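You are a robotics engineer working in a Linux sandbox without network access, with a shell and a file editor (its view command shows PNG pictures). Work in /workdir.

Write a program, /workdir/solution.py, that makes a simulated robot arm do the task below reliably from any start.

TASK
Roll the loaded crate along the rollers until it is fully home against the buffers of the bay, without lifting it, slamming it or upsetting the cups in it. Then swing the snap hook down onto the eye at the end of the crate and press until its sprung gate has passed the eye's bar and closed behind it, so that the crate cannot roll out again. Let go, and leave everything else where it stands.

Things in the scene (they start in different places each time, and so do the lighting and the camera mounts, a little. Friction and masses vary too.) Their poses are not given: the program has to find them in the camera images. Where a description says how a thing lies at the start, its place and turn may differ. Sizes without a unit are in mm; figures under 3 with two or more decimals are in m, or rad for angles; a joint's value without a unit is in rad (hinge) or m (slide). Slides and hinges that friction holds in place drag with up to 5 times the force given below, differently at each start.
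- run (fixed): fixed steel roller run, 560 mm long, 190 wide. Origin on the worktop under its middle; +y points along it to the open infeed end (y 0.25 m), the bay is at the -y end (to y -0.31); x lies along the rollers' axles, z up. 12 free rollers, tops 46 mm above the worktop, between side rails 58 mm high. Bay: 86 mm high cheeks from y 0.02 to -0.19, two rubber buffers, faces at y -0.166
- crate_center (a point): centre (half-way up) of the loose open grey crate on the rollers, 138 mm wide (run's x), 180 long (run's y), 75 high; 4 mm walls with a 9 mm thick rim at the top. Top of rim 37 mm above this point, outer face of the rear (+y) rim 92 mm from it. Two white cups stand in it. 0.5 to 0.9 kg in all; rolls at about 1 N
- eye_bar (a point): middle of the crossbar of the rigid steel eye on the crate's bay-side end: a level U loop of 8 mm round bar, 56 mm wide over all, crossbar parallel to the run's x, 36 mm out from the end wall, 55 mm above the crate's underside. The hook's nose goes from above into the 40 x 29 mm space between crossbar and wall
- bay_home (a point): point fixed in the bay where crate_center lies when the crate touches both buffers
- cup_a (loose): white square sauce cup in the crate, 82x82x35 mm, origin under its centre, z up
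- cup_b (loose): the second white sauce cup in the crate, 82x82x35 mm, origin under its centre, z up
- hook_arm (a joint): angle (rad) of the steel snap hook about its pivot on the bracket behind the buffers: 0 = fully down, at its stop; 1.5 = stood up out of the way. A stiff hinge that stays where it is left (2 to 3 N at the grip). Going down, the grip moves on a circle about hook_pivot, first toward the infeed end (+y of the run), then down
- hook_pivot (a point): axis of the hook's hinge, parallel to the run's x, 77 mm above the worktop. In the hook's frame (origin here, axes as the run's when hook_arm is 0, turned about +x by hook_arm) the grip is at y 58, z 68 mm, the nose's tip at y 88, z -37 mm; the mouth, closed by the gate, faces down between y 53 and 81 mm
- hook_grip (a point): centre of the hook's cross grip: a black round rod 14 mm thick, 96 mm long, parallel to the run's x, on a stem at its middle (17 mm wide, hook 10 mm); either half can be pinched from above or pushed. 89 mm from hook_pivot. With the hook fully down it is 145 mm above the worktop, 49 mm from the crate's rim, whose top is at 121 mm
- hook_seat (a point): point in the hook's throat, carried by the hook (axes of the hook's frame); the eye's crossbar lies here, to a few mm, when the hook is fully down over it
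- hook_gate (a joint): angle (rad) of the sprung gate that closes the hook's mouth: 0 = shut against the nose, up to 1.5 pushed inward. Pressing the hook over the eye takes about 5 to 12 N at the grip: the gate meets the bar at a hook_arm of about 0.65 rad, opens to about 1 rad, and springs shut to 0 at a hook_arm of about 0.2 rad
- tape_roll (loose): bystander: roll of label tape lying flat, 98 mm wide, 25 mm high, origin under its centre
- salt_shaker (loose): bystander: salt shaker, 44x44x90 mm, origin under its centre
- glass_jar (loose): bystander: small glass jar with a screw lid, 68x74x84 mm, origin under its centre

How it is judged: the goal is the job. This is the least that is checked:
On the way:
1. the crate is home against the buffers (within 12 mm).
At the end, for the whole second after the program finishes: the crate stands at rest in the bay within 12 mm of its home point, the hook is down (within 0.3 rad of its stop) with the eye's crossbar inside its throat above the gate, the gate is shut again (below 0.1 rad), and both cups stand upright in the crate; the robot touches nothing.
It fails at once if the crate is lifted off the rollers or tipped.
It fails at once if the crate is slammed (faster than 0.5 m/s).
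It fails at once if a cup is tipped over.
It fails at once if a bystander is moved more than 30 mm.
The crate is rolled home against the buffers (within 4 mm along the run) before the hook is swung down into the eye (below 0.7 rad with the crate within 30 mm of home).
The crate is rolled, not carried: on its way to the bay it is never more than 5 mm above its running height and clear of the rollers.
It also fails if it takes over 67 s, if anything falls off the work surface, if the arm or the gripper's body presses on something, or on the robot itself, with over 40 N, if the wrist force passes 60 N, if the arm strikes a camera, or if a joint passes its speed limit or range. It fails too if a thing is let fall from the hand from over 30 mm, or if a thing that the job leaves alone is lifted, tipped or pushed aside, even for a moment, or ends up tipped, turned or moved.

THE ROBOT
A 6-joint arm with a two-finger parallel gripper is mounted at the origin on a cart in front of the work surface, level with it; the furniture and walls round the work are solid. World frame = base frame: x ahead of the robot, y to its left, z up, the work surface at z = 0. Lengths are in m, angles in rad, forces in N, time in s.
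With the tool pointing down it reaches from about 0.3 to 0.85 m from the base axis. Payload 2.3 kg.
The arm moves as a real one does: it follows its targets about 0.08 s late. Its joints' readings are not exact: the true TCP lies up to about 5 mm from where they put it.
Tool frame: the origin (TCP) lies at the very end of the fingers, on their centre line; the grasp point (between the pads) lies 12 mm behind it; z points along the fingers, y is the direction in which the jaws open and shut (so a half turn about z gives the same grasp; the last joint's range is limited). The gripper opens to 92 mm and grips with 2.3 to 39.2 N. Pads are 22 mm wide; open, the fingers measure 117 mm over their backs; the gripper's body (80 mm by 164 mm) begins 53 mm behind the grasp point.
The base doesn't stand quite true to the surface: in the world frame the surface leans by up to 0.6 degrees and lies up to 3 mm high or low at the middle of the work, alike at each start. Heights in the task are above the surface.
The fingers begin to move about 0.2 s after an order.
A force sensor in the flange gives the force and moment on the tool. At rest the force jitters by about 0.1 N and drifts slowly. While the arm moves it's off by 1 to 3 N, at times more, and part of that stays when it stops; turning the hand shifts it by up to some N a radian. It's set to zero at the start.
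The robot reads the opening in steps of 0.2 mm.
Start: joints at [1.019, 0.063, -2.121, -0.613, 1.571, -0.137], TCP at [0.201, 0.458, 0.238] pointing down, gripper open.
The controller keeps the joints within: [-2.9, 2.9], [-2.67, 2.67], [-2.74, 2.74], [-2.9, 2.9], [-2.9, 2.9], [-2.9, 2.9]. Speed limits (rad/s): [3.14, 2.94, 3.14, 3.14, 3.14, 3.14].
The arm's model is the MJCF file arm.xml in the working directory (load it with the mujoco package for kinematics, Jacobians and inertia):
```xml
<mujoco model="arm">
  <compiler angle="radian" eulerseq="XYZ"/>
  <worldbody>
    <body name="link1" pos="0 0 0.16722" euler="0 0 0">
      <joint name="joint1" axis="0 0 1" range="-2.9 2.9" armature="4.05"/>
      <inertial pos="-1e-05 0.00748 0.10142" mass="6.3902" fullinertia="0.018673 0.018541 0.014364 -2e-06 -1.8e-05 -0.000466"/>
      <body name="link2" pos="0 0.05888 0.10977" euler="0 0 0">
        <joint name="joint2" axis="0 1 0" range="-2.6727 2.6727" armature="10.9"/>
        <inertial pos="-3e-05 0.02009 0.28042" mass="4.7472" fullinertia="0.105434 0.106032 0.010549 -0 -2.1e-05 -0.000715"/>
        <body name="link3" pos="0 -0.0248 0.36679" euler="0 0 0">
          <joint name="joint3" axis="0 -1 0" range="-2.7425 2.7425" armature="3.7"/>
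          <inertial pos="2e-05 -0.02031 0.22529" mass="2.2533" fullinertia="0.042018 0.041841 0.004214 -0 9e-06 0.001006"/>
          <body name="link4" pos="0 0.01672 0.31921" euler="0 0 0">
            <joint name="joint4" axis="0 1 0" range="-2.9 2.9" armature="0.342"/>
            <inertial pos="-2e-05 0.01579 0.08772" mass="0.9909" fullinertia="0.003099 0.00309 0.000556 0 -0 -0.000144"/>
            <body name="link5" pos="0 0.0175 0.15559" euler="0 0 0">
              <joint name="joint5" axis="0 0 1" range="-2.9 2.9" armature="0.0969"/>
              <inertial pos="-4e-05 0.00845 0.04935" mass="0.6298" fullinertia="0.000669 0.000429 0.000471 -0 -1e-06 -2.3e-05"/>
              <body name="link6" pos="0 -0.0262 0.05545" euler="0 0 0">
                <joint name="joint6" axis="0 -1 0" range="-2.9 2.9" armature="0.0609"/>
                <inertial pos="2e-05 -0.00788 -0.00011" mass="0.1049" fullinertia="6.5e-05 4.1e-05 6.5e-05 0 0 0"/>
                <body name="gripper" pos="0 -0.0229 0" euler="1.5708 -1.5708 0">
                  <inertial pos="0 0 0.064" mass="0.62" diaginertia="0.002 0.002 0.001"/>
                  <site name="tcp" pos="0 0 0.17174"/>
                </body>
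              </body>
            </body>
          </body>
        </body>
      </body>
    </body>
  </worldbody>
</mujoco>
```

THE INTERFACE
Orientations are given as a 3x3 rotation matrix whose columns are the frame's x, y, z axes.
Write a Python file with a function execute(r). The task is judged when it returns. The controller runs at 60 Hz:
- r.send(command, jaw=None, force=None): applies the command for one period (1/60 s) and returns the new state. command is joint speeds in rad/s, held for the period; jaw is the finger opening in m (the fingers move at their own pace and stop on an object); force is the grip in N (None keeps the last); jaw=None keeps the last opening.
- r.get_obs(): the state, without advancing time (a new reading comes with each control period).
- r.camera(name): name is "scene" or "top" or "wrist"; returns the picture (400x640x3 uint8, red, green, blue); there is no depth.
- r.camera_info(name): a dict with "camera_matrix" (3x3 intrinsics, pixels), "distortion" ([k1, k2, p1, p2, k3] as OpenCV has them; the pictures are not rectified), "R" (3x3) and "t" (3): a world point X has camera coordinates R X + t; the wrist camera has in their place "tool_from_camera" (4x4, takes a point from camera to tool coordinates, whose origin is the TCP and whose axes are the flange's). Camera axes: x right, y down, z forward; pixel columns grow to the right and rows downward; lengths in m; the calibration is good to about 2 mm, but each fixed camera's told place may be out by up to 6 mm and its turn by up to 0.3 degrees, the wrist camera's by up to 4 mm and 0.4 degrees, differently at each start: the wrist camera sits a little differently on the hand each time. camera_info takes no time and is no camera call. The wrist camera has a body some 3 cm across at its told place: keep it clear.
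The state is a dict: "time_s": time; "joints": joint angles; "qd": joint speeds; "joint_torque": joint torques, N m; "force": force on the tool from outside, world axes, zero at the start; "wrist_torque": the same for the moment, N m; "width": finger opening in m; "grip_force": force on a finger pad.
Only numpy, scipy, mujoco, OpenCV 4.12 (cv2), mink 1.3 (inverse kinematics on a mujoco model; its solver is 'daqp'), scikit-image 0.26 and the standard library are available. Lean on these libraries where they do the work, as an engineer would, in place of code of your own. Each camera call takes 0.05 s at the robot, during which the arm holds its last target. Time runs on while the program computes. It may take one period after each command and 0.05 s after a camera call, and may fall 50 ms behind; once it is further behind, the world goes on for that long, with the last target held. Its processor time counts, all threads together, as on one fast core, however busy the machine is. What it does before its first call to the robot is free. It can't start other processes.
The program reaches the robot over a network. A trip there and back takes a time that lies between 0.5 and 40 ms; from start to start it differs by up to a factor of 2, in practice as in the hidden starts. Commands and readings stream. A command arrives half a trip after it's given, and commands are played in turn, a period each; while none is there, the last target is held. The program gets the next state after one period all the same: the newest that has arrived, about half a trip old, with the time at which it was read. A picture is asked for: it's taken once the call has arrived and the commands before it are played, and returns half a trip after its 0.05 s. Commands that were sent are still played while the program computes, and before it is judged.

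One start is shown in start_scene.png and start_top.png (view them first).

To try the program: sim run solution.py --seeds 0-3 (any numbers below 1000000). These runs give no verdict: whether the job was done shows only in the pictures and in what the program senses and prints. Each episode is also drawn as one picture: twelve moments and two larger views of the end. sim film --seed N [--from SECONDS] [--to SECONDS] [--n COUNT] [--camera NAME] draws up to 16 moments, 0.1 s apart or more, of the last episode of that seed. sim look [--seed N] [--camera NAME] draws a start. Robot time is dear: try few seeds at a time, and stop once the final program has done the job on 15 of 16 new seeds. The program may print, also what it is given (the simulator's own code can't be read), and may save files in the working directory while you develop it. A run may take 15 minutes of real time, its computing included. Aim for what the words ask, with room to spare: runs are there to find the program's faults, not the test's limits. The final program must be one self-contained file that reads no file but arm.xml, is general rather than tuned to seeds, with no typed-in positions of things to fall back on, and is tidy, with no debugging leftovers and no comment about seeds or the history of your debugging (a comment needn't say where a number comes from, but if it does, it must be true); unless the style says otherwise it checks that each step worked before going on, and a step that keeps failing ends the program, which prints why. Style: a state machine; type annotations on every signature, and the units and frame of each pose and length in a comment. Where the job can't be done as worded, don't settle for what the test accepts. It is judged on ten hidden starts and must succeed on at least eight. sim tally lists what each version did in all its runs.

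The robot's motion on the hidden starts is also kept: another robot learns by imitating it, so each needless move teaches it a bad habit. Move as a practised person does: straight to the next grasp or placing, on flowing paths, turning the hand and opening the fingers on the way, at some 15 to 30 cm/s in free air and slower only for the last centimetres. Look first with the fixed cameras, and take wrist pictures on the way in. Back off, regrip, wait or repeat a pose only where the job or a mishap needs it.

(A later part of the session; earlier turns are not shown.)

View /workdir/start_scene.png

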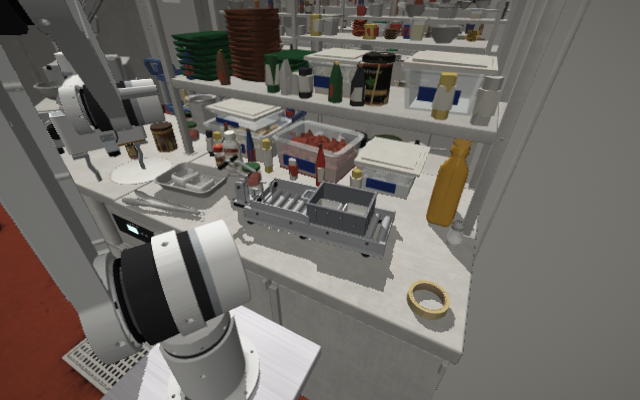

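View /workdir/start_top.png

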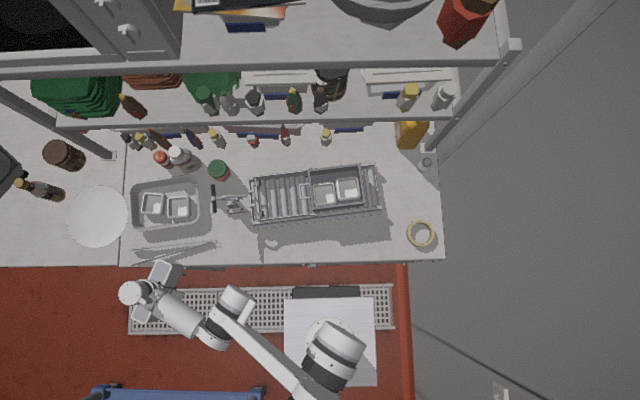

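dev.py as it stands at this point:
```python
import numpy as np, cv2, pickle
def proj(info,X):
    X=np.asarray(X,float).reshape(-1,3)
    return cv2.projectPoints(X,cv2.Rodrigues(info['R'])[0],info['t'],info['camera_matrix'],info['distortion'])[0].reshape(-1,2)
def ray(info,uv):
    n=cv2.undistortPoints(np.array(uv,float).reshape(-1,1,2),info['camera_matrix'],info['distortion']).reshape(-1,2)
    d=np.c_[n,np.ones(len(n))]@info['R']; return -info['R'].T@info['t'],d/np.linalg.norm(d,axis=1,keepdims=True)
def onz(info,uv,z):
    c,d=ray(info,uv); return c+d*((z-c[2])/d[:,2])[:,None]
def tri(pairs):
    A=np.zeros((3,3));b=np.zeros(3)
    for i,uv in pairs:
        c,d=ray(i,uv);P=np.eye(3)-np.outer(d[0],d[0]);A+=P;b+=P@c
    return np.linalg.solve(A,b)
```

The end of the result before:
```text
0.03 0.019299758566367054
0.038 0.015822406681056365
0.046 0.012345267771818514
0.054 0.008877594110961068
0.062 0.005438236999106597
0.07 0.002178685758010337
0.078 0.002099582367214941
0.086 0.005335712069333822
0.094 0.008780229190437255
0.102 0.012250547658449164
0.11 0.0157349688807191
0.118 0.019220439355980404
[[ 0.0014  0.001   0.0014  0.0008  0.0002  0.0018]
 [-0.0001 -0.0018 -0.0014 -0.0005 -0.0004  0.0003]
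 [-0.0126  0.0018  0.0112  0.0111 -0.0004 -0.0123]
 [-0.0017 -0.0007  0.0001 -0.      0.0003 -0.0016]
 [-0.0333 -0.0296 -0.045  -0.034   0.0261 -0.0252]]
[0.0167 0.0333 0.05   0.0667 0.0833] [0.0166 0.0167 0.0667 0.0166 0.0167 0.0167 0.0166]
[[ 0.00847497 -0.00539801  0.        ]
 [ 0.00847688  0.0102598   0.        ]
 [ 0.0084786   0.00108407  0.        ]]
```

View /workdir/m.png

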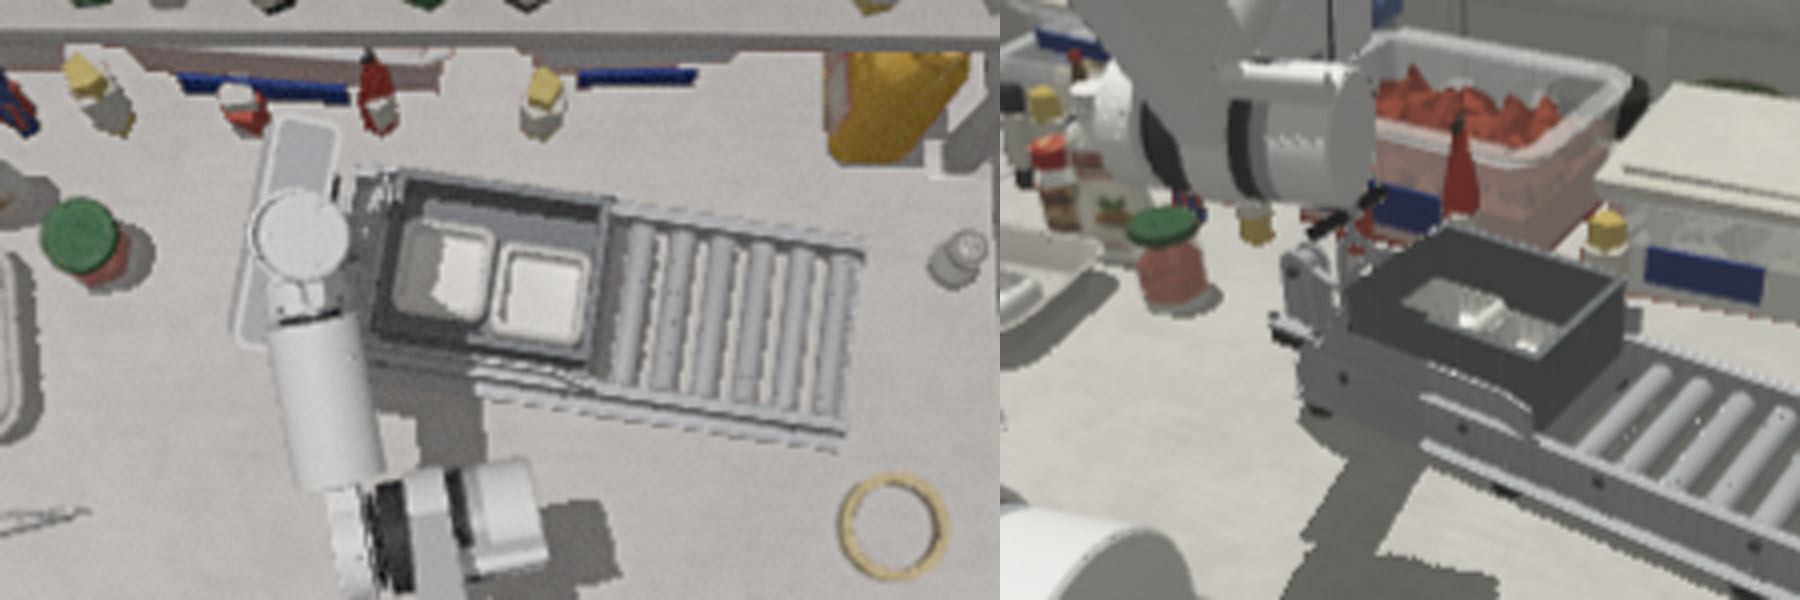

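```bash
cd /workdir; time (for s in $(seq 16 119); do f=$(sim look --seed $s --camera top | awk '{print $2}'); mv $f looks/top_$s.png; done)
cat > t4.py <<'E'
from dev import *
import mujoco
from scipy.spatial.transform import Rotation as Rot
d=pickle.load(open('data/exp.pkl','rb'));L=d['log'];k=d['pics'][2]['k']
Rr=Rot.from_euler('z',180-8.5,degrees=True).as_matrix()
g=lambda n,a,b:np.mean([l[n] for l in L[a:b]],0)
F=(g('force',k-10,k)-g('force',k+20,k+28))@Rr; M=(g('wrist_torque',k-10,k)-g('wrist_torque',k+20,k+28))@Rr
print(F,M,np.cross(F,M)/(F@F))
E
python t4.py
```

```text
[1.62014838 7.81166453 2.0073037 ] [ 1.30949339 -0.21203867 -0.18413836] [-0.01496538  0.04324829 -0.15622699]

real	6m41.333s
user	0m4.026s
sys	0m1.152s
```

```bash
cd /workdir; cat > solution.py <<'E'
"""Roll the crate home against the buffers and latch it with the snap hook.

Both jobs are done by pushing with the side of the closed fingers. The top camera finds
the run, wrist pictures on the way in refine the crate and the hook's grip, and the force
sensor tells when the crate is on the buffers, the gate has passed and the hook is down.

Lengths are in m, angles in rad, forces in N, times in s. Frames:
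  world  the robot's base: x ahead, y to the left, z up from the worktop.
  run    on the worktop under the run's middle: x along the rollers' axles, +y toward the
         infeed end, z up.
  tool   at the fingertips (TCP): z along the fingers, y along the jaws' travel, the wrist
         camera on the +x side.
A "plan pose" is (x, y, yaw) of a level frame in the world frame.
"""
from __future__ import annotations

from collections import deque
from dataclasses import dataclass
from enum import Enum, auto
from typing import Any, Callable, Iterator, Sequence

import cv2
import mink
import mujoco
import numpy as np
from scipy.interpolate import BSpline
from scipy.spatial.transform import Rotation

Array = np.ndarray

# Run, crate and hook (m and rad; run frame unless noted).
HOME_Y = -0.076                 # crate's centre when it touches the buffers
INFEED_Y = 0.25                 # open end of the run
CRATE_HALF_LENGTH = 0.090       # centre to the outer face of an end wall
PIVOT = np.array([-0.272, 0.077])           # hook's hinge, (y, z)
GRIP_RADIUS = float(np.hypot(0.058, 0.068))  # hinge to the grip's axis
GRIP_PHASE = float(np.arctan2(0.068, 0.058))  # grip's elevation when the hook is down
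ROD_RADIUS = 0.007
HOOK_UP_RANGE = (1.15, 1.75)    # hook angles searched at the start
GATE_MEETS, GATE_SHUTS = 0.65, 0.2          # hook angles

# Hand (m and rad). Pitch > 0 points the fingertips toward the bay.
FINGER_HALF_WIDTH = 0.011       # TCP to the fingers' pushing side, along tool x
TRAVEL_Z = 0.205                # TCP height that clears the raised hook
PUSH_Z = 0.086                  # TCP height on the crate's wall, close to the buffers' level
PUSH_PITCH = 0.21               # the fingertips meet the wall before the rim does
PUSH_OFFSET = 0.015             # from the crate's centre line, toward the robot
GRIP_OFFSET = 0.028             # from the hook's stem to the middle of a half of the grip
STANDOFF = 0.018                # gap behind the thing to be pushed while coming down
HOME_WINDOW = 0.010             # the hand creeps from this far before the expected buffers
HOME_TOLERANCE = 0.018          # the buffers must be felt this near to where expected

# Motion (m/s, m/s^2, rad/s).
DT = 1 / 60
FREE_SPEED, PICTURE_SPEED, ROLL_SPEED = 0.28, 0.10, 0.16
TOUCH_SPEED, PRESS_SPEED, CREEP_SPEED = 0.07, 0.05, 0.018
FREE_ACCELERATION = 0.7
ROLL_ACCELERATION = 0.35        # brakes more gently than the crate would by itself
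JOINT_SPEED_LIMIT = 2.0

# Forces (N).
BUMP_FORCE = 14.0               # an obstacle, where little or no contact is expected
BUFFER_FORCE = 3.0              # rise over the rolling force
GATE_FORCE = 2.0                # least drop as the gate slips past the bar
STOP_FORCE = 5.0                # rise over the hinge's drag
PRESS_LIMIT = 45.0

# Least scores at which a fit to a picture is believed.
MIN_GRIP_CONTRAST = 0.6
MIN_EDGE_SCORE = 0.3
MAX_ATTEMPTS = 3


class StepFailed(Exception):
    """A step's check did not pass; the message says why."""


# ---------------------------------------------------------------------------- geometry

def place(pose: Array, points: Array) -> Array:
    """World positions (..., n, 3) of points (n, 3) given in the frames of plan poses (..., 3)."""
    x, y, yaw = (pose[..., i, None] for i in range(3))
    c, s = np.cos(yaw), np.sin(yaw)
    px, py, pz = points.T
    return np.stack(np.broadcast_arrays(x + c * px - s * py, y + s * px + c * py, pz), axis=-1)


def moved(pose: Array, dx: Array | float, dy: Array | float, turn: Array | float = 0.0) -> Array:
    """Plan poses (..., 3) turned (rad), then shifted by (dx, dy) (m) along their own axes."""
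    yaw = pose[..., 2] + turn
    c, s = np.cos(yaw), np.sin(yaw)
    x, y = pose[..., 0] + c * dx - s * dy, pose[..., 1] + s * dx + c * dy
    return np.stack(np.broadcast_arrays(x, y, yaw), axis=-1)


def grid(*axes: Array) -> list[Array]:
    """Every combination of the axes' values, as one flat array per axis."""
    return [a.ravel() for a in np.meshgrid(*axes, indexing="ij")]


def span(half_width: float, step: float) -> Array:
    """Evenly spaced values from -half_width to half_width."""
    return np.linspace(-half_width, half_width, 2 * round(half_width / step) + 1)


def grip_position(angle: Array | float) -> Array:
    """(y, z) of the grip's axis (m, run frame) at a hook angle (rad)."""
    elevation = angle + GRIP_PHASE
    return PIVOT + GRIP_RADIUS * np.stack([np.cos(elevation), np.sin(elevation)], axis=-1)


def edge_model(segments: Sequence[tuple[tuple[float, ...], tuple[float, ...]]]) -> Array:
    """Points about 8 mm apart on straight edges, each with a neighbour along its edge: (2, n, 3), m."""
    samples = []
    for start, end in np.array(segments):
        length = np.linalg.norm(end - start)
        points = np.linspace(start, end, int(length / 0.008) + 2)
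        samples.append([points, points + (end - start) * 0.002 / length])
    return np.concatenate(samples, axis=1)


def rectangle(half_x: float, half_y: float, z: float) -> list[tuple[tuple[float, ...], tuple[float, ...]]]:
    """The four sides of a level rectangle about the z axis (m)."""
    corners = [(half_x, half_y, z), (-half_x, half_y, z), (-half_x, -half_y, z), (half_x, -half_y, z)]
    return list(zip(corners, corners[1:] + corners[:1]))


# Edges that the crate never hides (m, run frame): cheeks, rails, end plate, the bay's rollers.
RUN_EDGES = edge_model(
    [((x, -0.186, 0.086), (x, 0.0, 0.086)) for x in (-0.076, 0.076)]
    + [((x, -0.21, z), (x, INFEED_Y, z)) for x in (-0.088, 0.088) for z in (0.058, 0.01)]
    + [((-0.085, -0.213, 0.055), (0.085, -0.213, 0.055))] * 3
    + [((-0.055, y + side, 0.035), (0.055, y + side, 0.035))
       for y in -0.127 + 0.0366 * np.arange(3) for side in (-0.0115, 0.0115)])
# Outer and inner edge of the crate's rim (m, from the worktop under the crate's centre).
RIM_EDGES = edge_model(rectangle(0.071, 0.092, 0.118) + rectangle(0.062, 0.083, 0.118))


# ---------------------------------------------------------------------------- perception

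class View:
    """An undistorted picture, as log brightness, with the pose of its camera."""

    def __init__(self, picture: Array, info: dict[str, Any], camera_from_world: Array) -> None:
        """camera_from_world: 3x4, takes a world point (m) to camera coordinates."""
        matrix = np.asarray(info["camera_matrix"])
        brightest = cv2.max(cv2.max(picture[..., 0], picture[..., 1]), picture[..., 2])
        straight = cv2.undistort(brightest, matrix, np.asarray(info["distortion"]))
        self.light = np.log(straight.astype(np.float32) + 8)
        smooth = cv2.GaussianBlur(self.light, (0, 0), 0.7)
        self.gradient = cv2.merge([cv2.Sobel(smooth, -1, 1, 0, scale=1 / 8),
                                   cv2.Sobel(smooth, -1, 0, 1, scale=1 / 8)])
        self.projection = matrix @ camera_from_world
        self.centre = -camera_from_world[:, :3].T @ camera_from_world[:, 3]  # m, world

    def project(self, points: Array) -> Array:
        """Pixels (..., 2) of world points (..., 3), m."""
        uvw = points @ self.projection[:, :3].T + self.projection[:, 3]
        return (uvw[..., :2] / uvw[..., 2:]).astype(np.float32)

    def on_level(self, pixels: Array, z: float) -> Array:
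        """World points (n, 3), m, at height z that show at the pixels (n, 2)."""
        rays = np.linalg.solve(self.projection[:, :3], np.c_[pixels, np.ones(len(pixels))].T).T
        return self.centre + rays * (z - self.centre[2]) / rays[:, 2:]

    def sample(self, image: Array, points: Array) -> Array:
        """The image's values at world points (m, n, 3), m."""
        return cv2.remap(image, self.project(points), None, cv2.INTER_LINEAR,
                         borderMode=cv2.BORDER_REPLICATE)

    def edge_score(self, poses: Array, edges: Array) -> Array:
        """How well (0 to 1) the edge model lies on the picture's edges, at similar plan poses (m, 3)."""
        start, end = self.project(place(poses[len(poses) // 2], edges.reshape(-1, 3))).reshape(2, -1, 2)
        along = (end - start) / np.linalg.norm(end - start, axis=1, keepdims=True)
        gradient = self.sample(self.gradient, place(poses, edges[0]))
        across = np.abs(gradient[..., 0] * along[:, 1] - gradient[..., 1] * along[:, 0])
        return np.mean(across / (across + 0.08), axis=1)

    def grip_contrast(self, poses: Array, heights: Array | float) -> Array:
        """Log contrast of the black grip against its surround, at plan poses (m, 3) and heights (m)."""
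        half = np.linspace(0.012, 0.045, 5)
        xs = np.r_[-half, half]
        dark = np.array([(x, y, 0.0) for y in (-0.004, 0.004) for x in xs])
        flanks = np.array([(x, y, 0.0) for y in (-0.011, 0.011) for x in xs])
        ends = np.array([(x, 0.0, 0.0) for x in (-0.053, -0.004, 0.004, 0.053)])
        points = place(poses, np.vstack([dark, flanks, ends]))
        points[..., 2] = np.reshape(heights, (-1, 1))
        light = self.sample(self.light, points)
        surround = np.minimum(light[:, 20:30].mean(axis=1), light[:, 30:40].mean(axis=1))
        return 0.6 * surround + 0.4 * light[:, 40:].mean(axis=1) - light[:, :20].mean(axis=1)


def find_raised_grip(view: View) -> Array:
    """Plan pose of the raised grip's centre, x along the rod, anywhere in the arm's reach."""
    z = float(grip_position(np.mean(HOOK_UP_RANGE))[1])
    thin_dark = cv2.morphologyEx(view.light, cv2.MORPH_BLACKHAT, np.ones((9, 9), np.uint8))
    thin_dark = cv2.GaussianBlur(thin_dark, (0, 0), 1.5)
    rows, columns = np.nonzero((thin_dark == cv2.dilate(thin_dark, np.ones((5, 5), np.uint8)))
                               & (thin_dark > MIN_GRIP_CONTRAST / 2))
    spots = view.on_level(np.c_[columns, rows], z)
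    reach = np.hypot(spots[:, 0], spots[:, 1])
    usable = (spots[:, 0] > 0.3) & (reach < 0.85)
    if not usable.any():
        raise StepFailed("nothing like the hook's black grip shows within reach")
    darkest = np.argsort(-thin_dark[rows, columns][usable])[:40]
    spots = spots[usable][darkest] * [1, 1, 0]
    spot, yaw, offset = grid(np.arange(len(spots)), span(np.pi, 0.13), np.linspace(0.014, 0.042, 5))
    poses = moved(spots[spot], offset, 0.0, yaw)
    for _ in range(2):
        pose = poses[np.argmax(view.grip_contrast(poses, z))]
        poses = moved(pose, *grid(span(0.005, 0.001), span(0.003, 0.001), span(0.08, 0.02)))
    contrast = view.grip_contrast(poses, z)
    if contrast.max() < MIN_GRIP_CONTRAST:
        raise StepFailed(f"the hook's grip does not show (contrast {contrast.max():.2f})")
    return poses[np.argmax(contrast)]


def best_fit(view: View, poses: Array, edges: Array, name: str) -> Array:
    """The plan pose, of those given (m, 3), at which the edge model fits the picture best."""
    scores = view.edge_score(poses, edges)
    if scores.max() < MIN_EDGE_SCORE:
        raise StepFailed(f"the {name} does not show (edge score {scores.max():.2f})")
    return poses[np.argmax(scores)]


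@dataclass
class Layout:
    """Where things are."""
    run: Array          # plan pose of the run frame
    crate: Array        # (x, y) of the crate's centre, m, run frame
    hook_angle: float   # rad

    def world(self, x: float, y: float, z: float) -> Array:
        """World position (m) of a point of the run frame."""
        return place(self.run, np.array([[x, y, z]]))[0]

    def local(self, point: Array) -> Array:
        """Run-frame position (m) of a world point."""
        return (point - self.world(0, 0, 0)) @ self.axes

    @property
    def axes(self) -> Array:
        """The run frame's axes as columns, in the world frame."""
        return Rotation.from_euler("z", self.run[2]).as_matrix()

    @property
    def near_side(self) -> float:
        """Sign of run x on the side that faces the robot."""
        return float(np.sign(self.local(np.zeros(3))[0]))


def find_layout(view: View) -> Layout:
    """Find the grip, then the run that it belongs to, then the crate on the run."""
    grip = find_raised_grip(view)
    angles, turns = grid(np.arange(*HOOK_UP_RANGE, 0.025), span(0.1, 0.01))
    ways = [moved(grip, 0.0, -grip_position(angles)[:, 0], turns + flip) for flip in (0.0, np.pi)]
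    poses = max(ways, key=lambda way: view.edge_score(way, RUN_EDGES).max())
    run = best_fit(view, poses, RUN_EDGES, "roller run")
    hook_angle = float(angles[np.argmin(np.linalg.norm(poses - run, axis=1))])
    poses = moved(run, *grid(span(0.008, 0.002), np.arange(HOME_Y, INFEED_Y - 0.05, 0.002)))
    crate = best_fit(view, poses, RIM_EDGES, "crate")
    layout = Layout(run, np.zeros(2), hook_angle)
    layout.crate = layout.local(crate * [1, 1, 0])[:2]
    return layout


def refine_crate(view: View, layout: Layout) -> Array:
    """(x, y) of the crate's centre (m, run frame) from a close picture."""
    pose = moved(layout.run, *layout.crate)
    for offsets in (grid(span(0.021, 0.0015), span(0.021, 0.0015)),
                    grid(span(0.002, 0.001), span(0.002, 0.001), span(0.04, 0.01))):
        pose = best_fit(view, moved(pose, *offsets), RIM_EDGES, "crate")
    return layout.local(pose * [1, 1, 0])[:2]


def refine_grip(view: View, layout: Layout) -> tuple[float, float]:
    """The grip's x (m, run frame) and the hook's angle (rad) from a close picture."""
    xs, angles = grid(span(0.021, 0.0015), np.arange(-0.1, HOOK_UP_RANGE[1], 0.02))
    ys, zs = grip_position(angles).T
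    contrast = view.grip_contrast(moved(layout.run, xs, ys), zs)
    best = np.argmax(contrast)
    if contrast[best] < MIN_GRIP_CONTRAST:
        raise StepFailed(f"the hook's grip does not show (contrast {contrast[best]:.2f})")
    return float(xs[best]), float(angles[best])
E
cat > t5.py <<'E'
import sys,time,pickle,cv2,numpy as np, solution as S
d=pickle.load(open('data/s0.pkl','rb'));I=d['top_info'];ims=[];rows=[]
ref=cv2.imread('looks/top_0.png',0); orb=cv2.SIFT_create(); k0,d0=orb.detectAndCompute(ref,None)
from dev import onz
lo,hi=int(sys.argv[1]),int(sys.argv[2])
for s in range(120):
    im=cv2.imread(f'looks/top_{s}.png')[...,::-1].copy()
    k1,d1=orb.detectAndCompute(cv2.cvtColor(im,cv2.COLOR_RGB2GRAY),None)
    m=[a for a,b in cv2.BFMatcher().knnMatch(d1,d0,k=2) if a.distance<.7*b.distance]
    p1=np.float32([k1[a.queryIdx].pt for a in m]);p0=np.float32([k0[a.trainIdx].pt for a in m]); ok=(p0[:,1]>115)&(p0[:,1]<270)
    A,_=cv2.estimateAffinePartial2D(p1[ok],p0[ok],ransacReprojThreshold=1.5)
    im=cv2.warpAffine(im,A,(640,400),flags=cv2.INTER_CUBIC,borderMode=cv2.BORDER_REPLICATE)
    t=time.process_time(); v=S.View(im,I,np.c_[I['R'],I['t']]); L=S.find_layout(v); t=time.process_time()-t
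    g=S.find_raised_grip(v); c=S.moved(L.run,*L.crate)
    rows.append([*L.run[:2],np.degrees(L.run[2]%(2*np.pi)),*L.crate,L.hook_angle,g[0],g[1],*L.world(0,L.crate[1]+.11,0)[:2],v.grip_contrast(g[None],.143)[0],v.edge_score(L.run[None],S.RUN_EDGES)[0],v.edge_score(S.moved(L.run,0,-.66,np.pi*0)[None]*[1,1,1]+[0,0,np.pi],S.RUN_EDGES)[0],v.edge_score(c[None],S.RIM_EDGES)[0],t])
    if lo<=s<hi:
        u=cv2.resize(cv2.undistort(im,I['camera_matrix'],I['distortion'])[130:270,190:430,::-1],None,fx=2,fy=2,interpolation=cv2.INTER_CUBIC)
        for P,col in ((S.place(L.run,S.RUN_EDGES[0]),(0,0,255)),(S.place(c,S.RIM_EDGES[0][:86]),(0,200,0)),(S.place(g,np.array([[-.048,0,.143],[0,0,.143],[.048,0,.143]])),(0,255,255))):
            for p in v.project(P): q=((p-[190,130]+.5)*2-.5).round().astype(int); cv2.circle(u,tuple(q.tolist()),0 if col[1]<255 else 2,col,-1)
        cv2.putText(u,f'{s} {L.hook_angle:.2f}',(5,270),0,.6,(255,0,0),2); ims.append(u)
rows=np.array(rows); np.set_printoptions(precision=3,suppress=True,linewidth=200)
print('x y yaw cx cy hook gx gy rearx reary contrast run wrong rim t')
for q in (0,5,50,95,100): print(np.percentile(rows,q,axis=0))
print(rows.argmin(0),rows.argmax(0)); np.save('rows.npy',rows)
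cv2.imwrite('m.png',np.vstack([np.hstack(ims[i:i+4]) for i in range(0,len(ims),4)]))
E
python t5.py 0 20
```

View /workdir/m.png

```text
Traceback (most recent call last):
  File "/workdir/t5.py", line 13, in <module>
    t=time.process_time(); v=S.View(im,I,np.c_[I['R'],I['t']]); L=S.find_layout(v); t=time.process_time()-t
                                                                  ~~~~~~~~~~~~~^^^
  File "/workdir/solution.py", line 254, in find_layout
    grip = find_raised_grip(view)
  File "/workdir/solution.py", line 214, in find_raised_grip
    raise StepFailed(f"the hook's grip does not show (contrast {contrast.max():.2f})")
solution.StepFailed: the hook's grip does not show (contrast 0.50)
```

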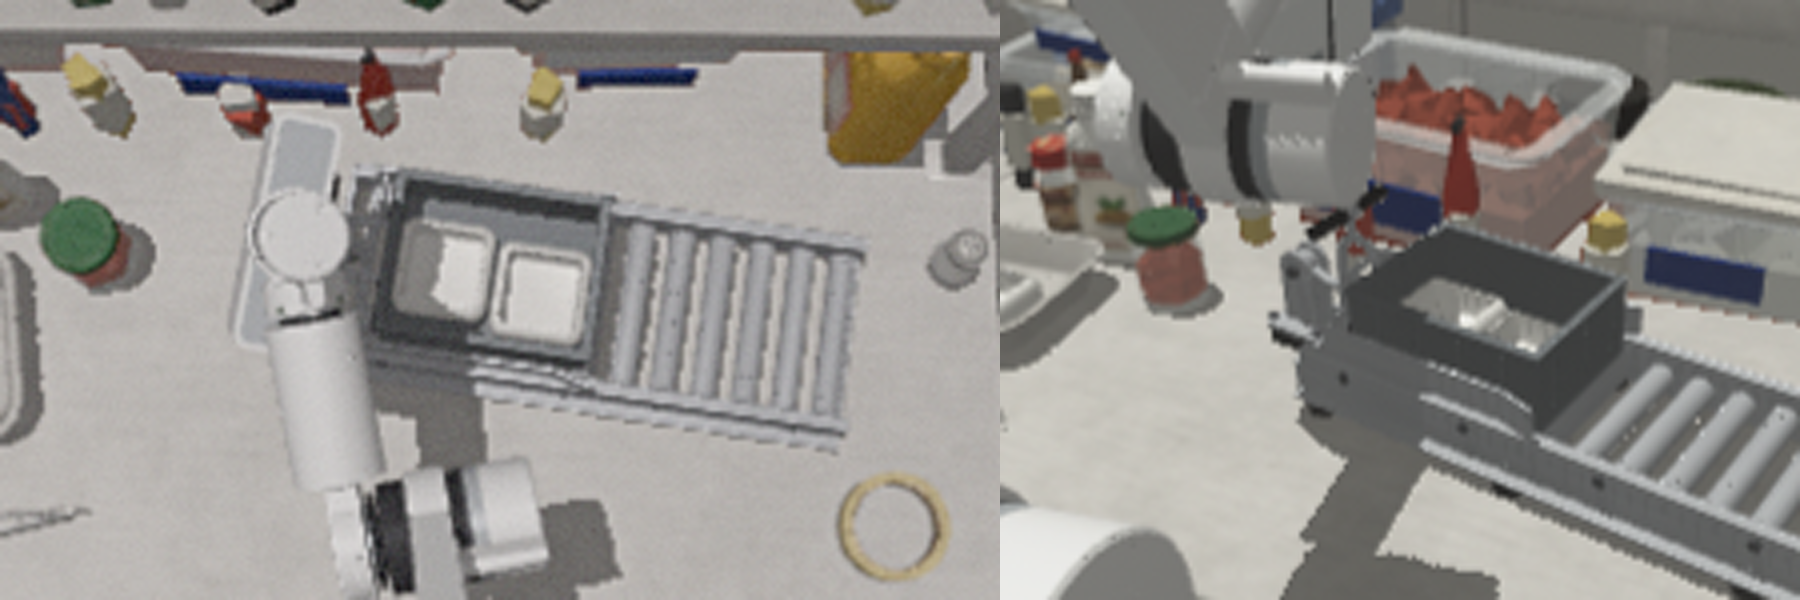

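```bash
cd /workdir; sed -i 's/^MIN_GRIP_CONTRAST = .*/MIN_GRIP_CONTRAST = 0.2/; s/^MIN_EDGE_SCORE = .*/MIN_EDGE_SCORE = 0.1/' solution.py; python t5.py 0 20
```

View /workdir/m.png

```text
x y yaw cx cy hook gx gy rearx reary contrast run wrong rim t
[  0.421  -0.171 169.635  -0.008   0.03    1.15    0.396   0.176   0.393  -0.316   0.499   0.357   0.098   0.455   0.084]
[  0.433  -0.078 170.752  -0.004   0.046   1.15    0.418   0.253   0.42   -0.29    0.615   0.421   0.127   0.495   0.089]
[  0.504   0.003 177.708   0.006   0.097   1.375   0.505   0.327   0.5    -0.203   0.955   0.503   0.177   0.606   0.114]
[  0.558   0.086 186.927   0.008   0.138   1.702   0.594   0.409   0.554  -0.107   1.193   0.561   0.246   0.688   0.131]
[  0.569   0.122 187.5     0.008   0.146   1.75    0.611   0.436   0.573  -0.07    1.233   0.586   0.271   0.719   0.149]
[71 38 28  9 38  6 78 38 40 27 35 70 76 90 29] [32 63 73  4 62  1 11 63 42 29 52  2 20 61 36]
```

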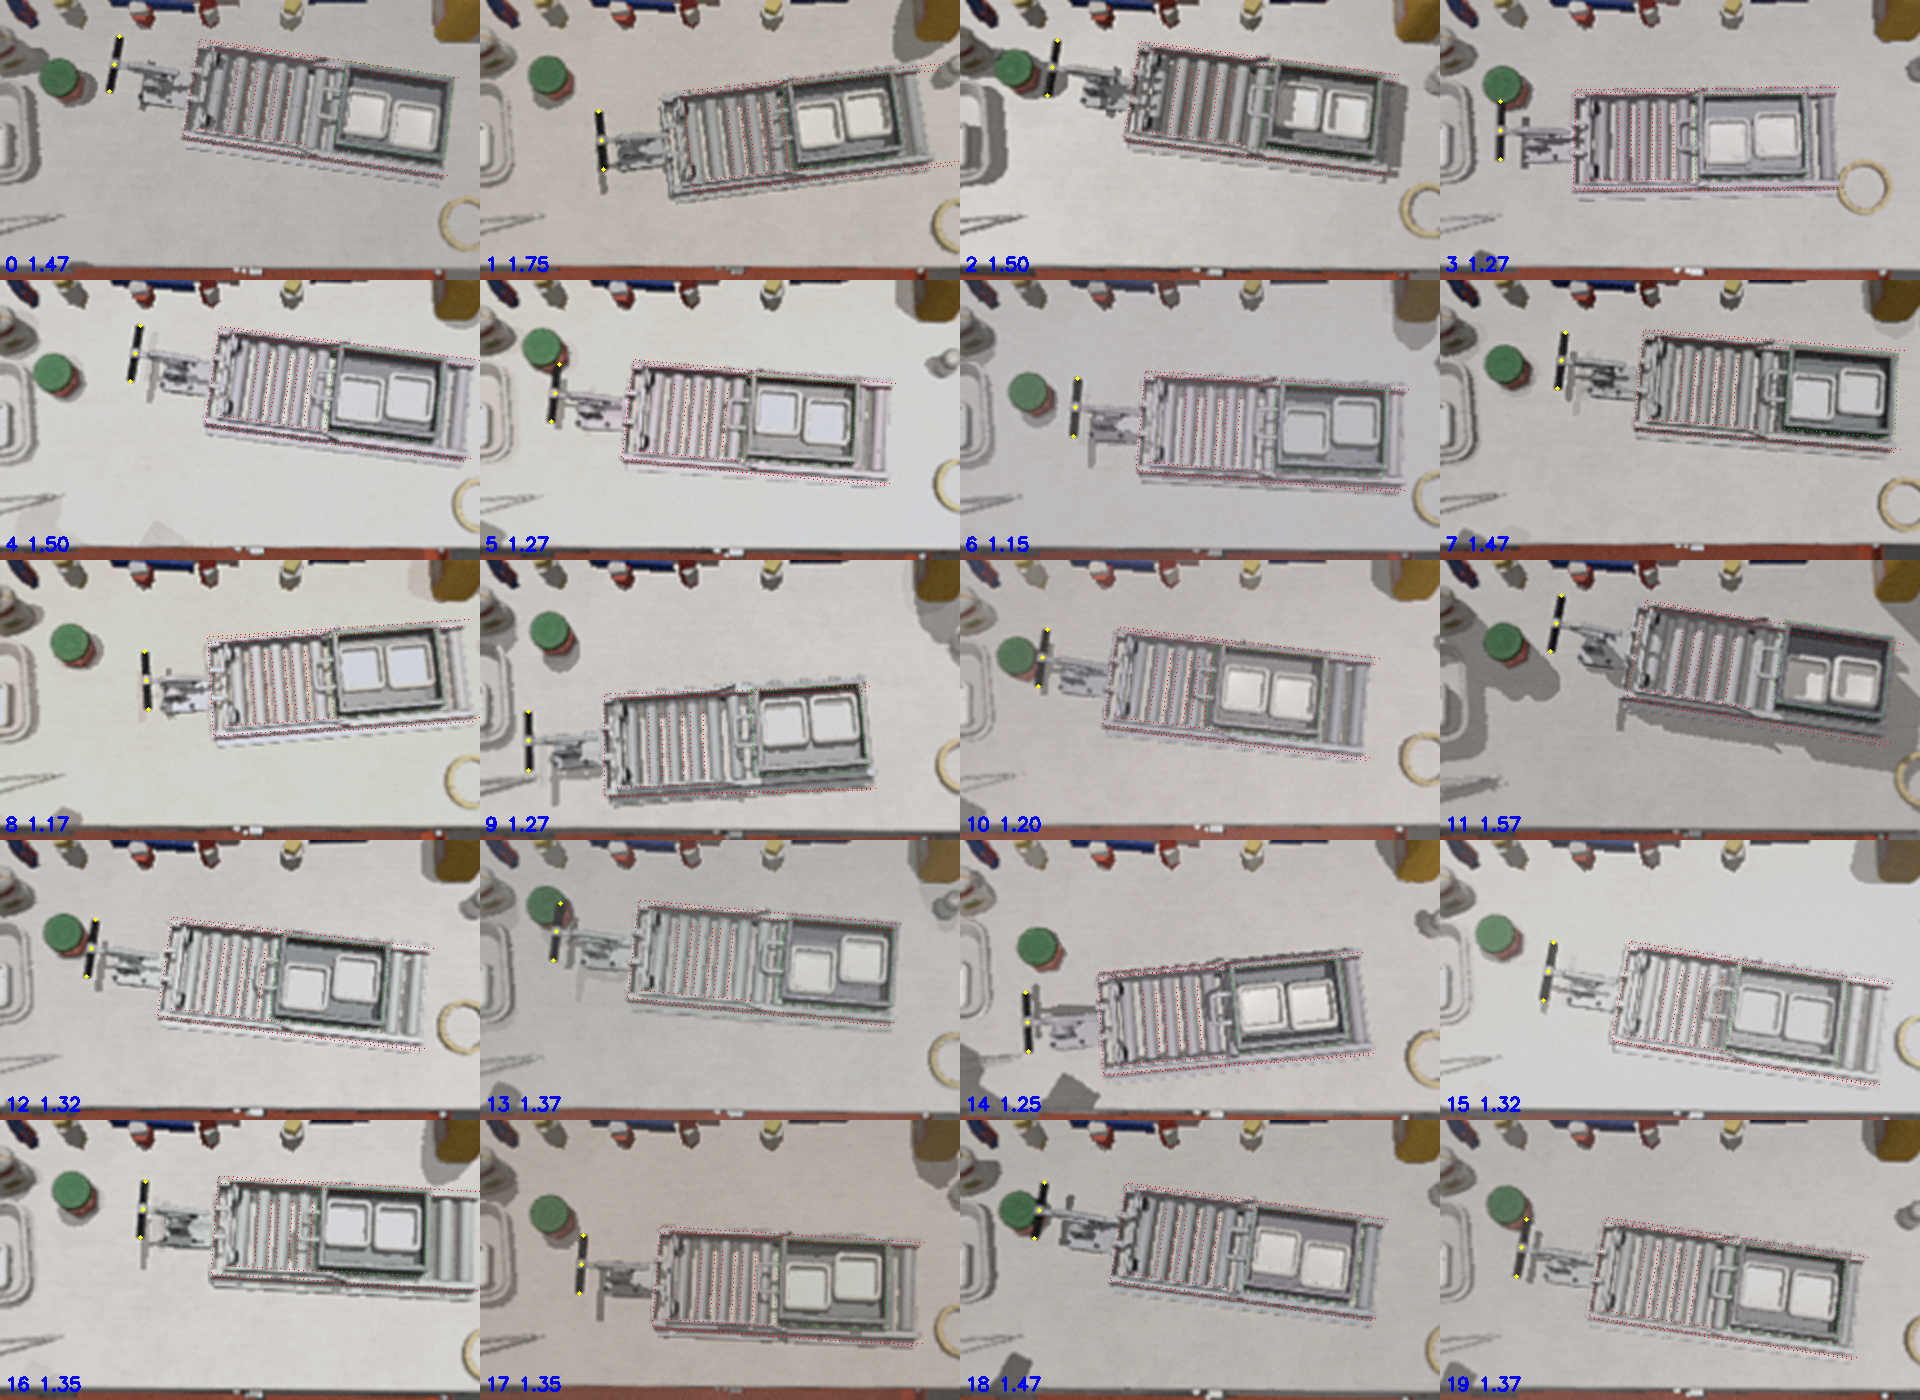

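```bash
cd /workdir; cat > reg.py <<'E'
import cv2,numpy as np
ref=cv2.imread('looks/top_0.png',0); orb=cv2.SIFT_create(); k0,d0=orb.detectAndCompute(ref,None); out=[]
for s in range(120):
    im=cv2.imread(f'looks/top_{s}.png')[...,::-1].copy()
    k1,d1=orb.detectAndCompute(cv2.cvtColor(im,cv2.COLOR_RGB2GRAY),None)
    m=[a for a,b in cv2.BFMatcher().knnMatch(d1,d0,k=2) if a.distance<.7*b.distance]
    p1=np.float32([k1[a.queryIdx].pt for a in m]);p0=np.float32([k0[a.trainIdx].pt for a in m]); ok=(p0[:,1]>115)&(p0[:,1]<270)
    A,_=cv2.estimateAffinePartial2D(p1[ok],p0[ok],ransacReprojThreshold=1.5)
    out.append(cv2.warpAffine(im,A,(640,400),flags=cv2.INTER_CUBIC,borderMode=cv2.BORDER_REPLICATE))
np.save('tops.npy',out)
E
python reg.py; cat > t6.py <<'E'
import pickle,cv2,numpy as np, solution as S
d=pickle.load(open('data/s0.pkl','rb'));I=d['top_info'];T=np.load('tops.npy');rows=np.load('rows.npy')
ys,xs=np.meshgrid(np.arange(-.38,.30,.001),np.arange(-.14,.13,.001)); P=np.stack([xs,ys,0*xs+.058],-1).reshape(-1,3)
def rect(s,pose):
    v=S.View(T[s],I,np.c_[I['R'],I['t']]); return v.sample(v.light,S.place(pose,P).reshape(*xs.shape,3))
poses=np.c_[rows[:,:2],np.radians(rows[:,2])]
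R=[rect(s,poses[s]) for s in range(120)]
for it in range(3):
    M=np.mean(R,0); t=M[30:-30,70:330].astype(np.float32); sh=[]
    for s in range(120):
        c=cv2.matchTemplate(R[s][20:-20,25:375],t,cv2.TM_CCOEFF_NORMED); i,j=np.unravel_index(c.argmax(),c.shape)
        poses[s]=S.moved(poses[s],(i-10)*.001,(j-45)*.001); R[s]=rect(s,poses[s]); sh.append(j-45)
    print(np.array(sh))
np.save('ref_poses.npy',poses)
def show(a):
    im=cv2.cvtColor(np.clip(np.exp(a)/np.exp(np.median(a[:15]))*210,0,255).astype(np.uint8),cv2.COLOR_GRAY2BGR)
    for g in np.arange(-.35,.3,.05): u=int(round((g+.38)/.001)); cv2.line(im,(u,0),(u,10),(0,0,255)); cv2.putText(im,f'{g:.2f}',(u-15,22),0,.35,(0,0,255))
    for g in np.arange(-.1,.11,.05): u=int(round((g+.14)/.001)); cv2.line(im,(0,u),(10,u),(0,0,255))
    return im
cv2.imwrite('m.png',np.vstack([cv2.resize(show(np.mean(R,0)),None,fx=2,fy=2,interpolation=cv2.INTER_CUBIC)]+[np.hstack([show(R[a]),show(R[b])]) for a,b in ((0,1),(6,11),(13,15))]))
print(poses[0])
E
python t6.py
```

View /workdir/m.png

```text
[  0 -38   1   0   0   0   1   0   1   1  -2 -11   0   0   0  -1   1  -1
   0  -3 -21  -1 -13  -9 -12 -29  -1 -13 -13   0   6 -12   0  22  10 -25
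   1   1 -25   0 -12   0   0 -36 -15   1  -2  -1  -1  -3  -9   1 -27   0
  -1   2   5   1  -1   0 -11   0   0  10   0   6   0 -26   1   3  -9  -1
  -2   0   5  -1  -1  21   0   3   0   1   1   0  -2  -1  -5   1   3  -1
   0   1  -1   0   1   0 -24 -28   1  -5   1 -14   0   0   3   0   0   0
 -26   0   1   3   2   0   0  -2   0  22   1   0]
[ 0  1  0  0  0  0  0  0  0  0  0  0  0  0  1  0  0  0  0  0 -4  0  0  0
  0  0  0  0  0  0  0  0  0  0  0 -1  0  0  0  0  0  0  0  1  0  0  0  0
  0  1  0  0  0  0  0  0  0  0  1  0  0  0  0  0  0  0  0  0  0  0  0  0
  0  0  0  0  0  0  0  0  0  0  0  0  0  0  1  0  0  0  0  0  0  0  0  0
  0  0  0  0  0  1  0  0  0  0  0  0 -1  0  0  0  0  1  0  0  1  0  0  0]
[ 0  0  0  0  0  0  0  0  0  0  0  0  0  0  0  0  0  1  0  0 -1  0  0  0
  0  0  0  0  1  0  0  0  0  0  0  0  0  0  0  0  0  0  0  0  0  0  0  0
  0  0  0  0  0  0  0  0  0  0  0  0  0  0  0  0  0  0  0  0  0  0  0  0
  0  0  0  1  0  0  0  0  0  0  0  0  0  0  0  0  0  0  0  0  0  0  0  0
  0  0  0  0  0  0  0  0  0  0  0  0  0  0  0  0  0  0  0  1  0  0  0  0]
[ 0.55930046 -0.04145413  2.99069296]
```

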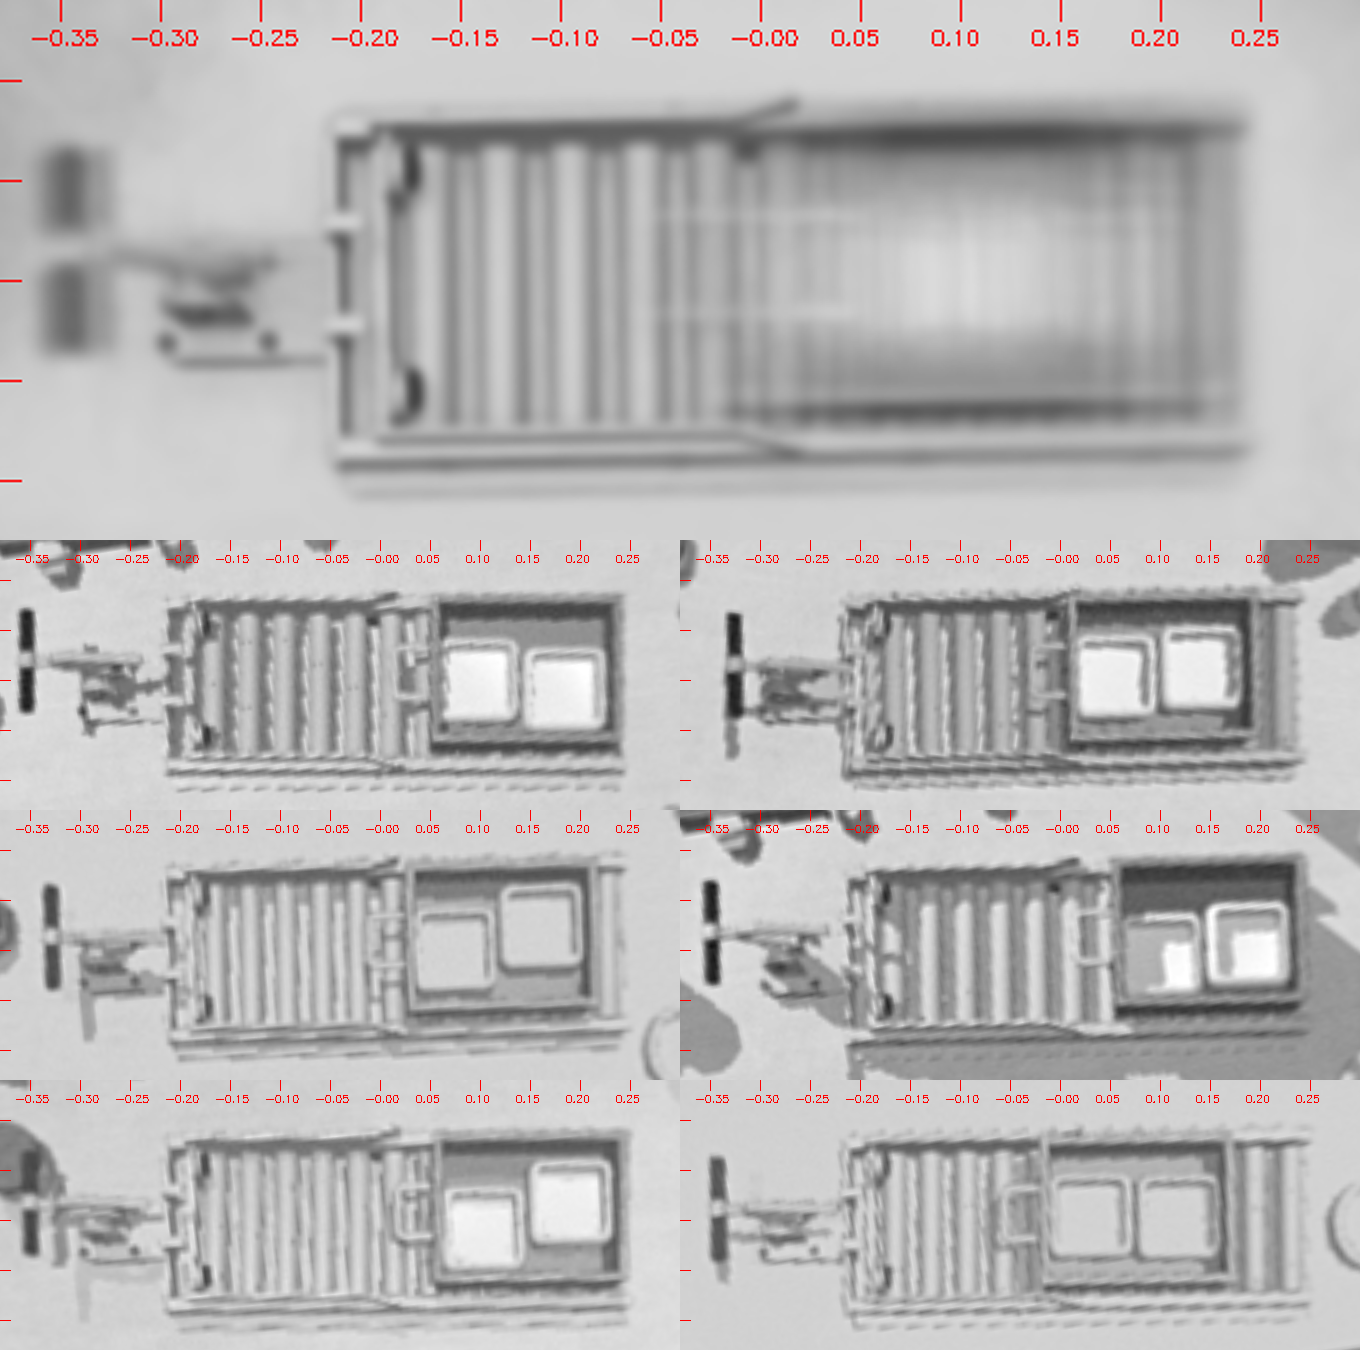

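```bash
cd /workdir; cat > t7.py <<'E'
import pickle,cv2,numpy as np, solution as S
np.set_printoptions(precision=1,suppress=True,linewidth=200)
d=pickle.load(open('data/s0.pkl','rb'));I=d['top_info'];T=np.load('tops.npy');ref=np.load('ref_poses.npy')
V=[S.View(t,I,np.c_[I['R'],I['t']]) for t in T]
buf=[((x,-.169,.076),(x,-.169+s,.076)) for x in (-.064,-.056,-.048,.048,.056,.064) for s in (-.011,.011)]
plate=[((x,-.207,.035),(x,-.222,.035)) for x in (-.065,-.05,-.035,0,.04,.055,.07)]
rol=[((x,y+s,.035),(x,y,.046)) for x in (-.04,0,.04) for y in -.127+.0366*np.arange(3) for s in (-.0115,.0115)]
dy=S.span(.04,.001)
def sc(m,v,p):
    m=np.array(m); P=S.moved(p,0,dy); a=v.sample(v.light,S.place(P,m[:,0])); b=v.sample(v.light,S.place(P,m[:,1])); return np.tanh((b-a)/.4).mean(1)
A={n:np.array([sc(m,v,p) for v,p in zip(V,ref)]) for n,m in dict(buf=buf,plate=plate,rol=rol).items()}
A['all']=(A['buf']+A['plate']+A['rol'])/3;A['br']=(A['buf']+A['rol'])/2;A['2bpr']=(2*A['buf']+A['plate']+A['rol'])/4
for n,a in A.items():
    e=dy[a.argmax(1)]*1e3; m=np.median(e); far=np.abs(dy*1e3-m)>7
    print(n,np.percentile(e,[0,5,50,95,100]),'peak',np.percentile(a.max(1)*100,[0,50]),'margin',np.percentile((a[:,~far].max(1)-a[:,far].max(1))*100,[0,5,50]))
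E
python t7.py
```

```text
buf [-35.  -5.  -4.  -2.  26.] peak [50.7 93.2] margin [-18.5   3.8  20.1]
plate [-22. -14.  26.  31.  32.] peak [45.  73.6] margin [-56.6 -10.6   2.1]
rol [-40.  -40.  -22.5  31.   33. ] peak [41.8 59.1] margin [-104.3  -84.2  -32.4]
all [-8. -5. -4. -3. 27.] peak [36.2 68.4] margin [-2.6  5.9 23.7]
br [-39.  -6.  -4.  -3.  25.] peak [38.5 72.2] margin [-12.9   7.8  22.8]
2bpr [-6. -5. -4. -3. 26.] peak [30.1 74.2] margin [-2.5 13.6 30.4]
```

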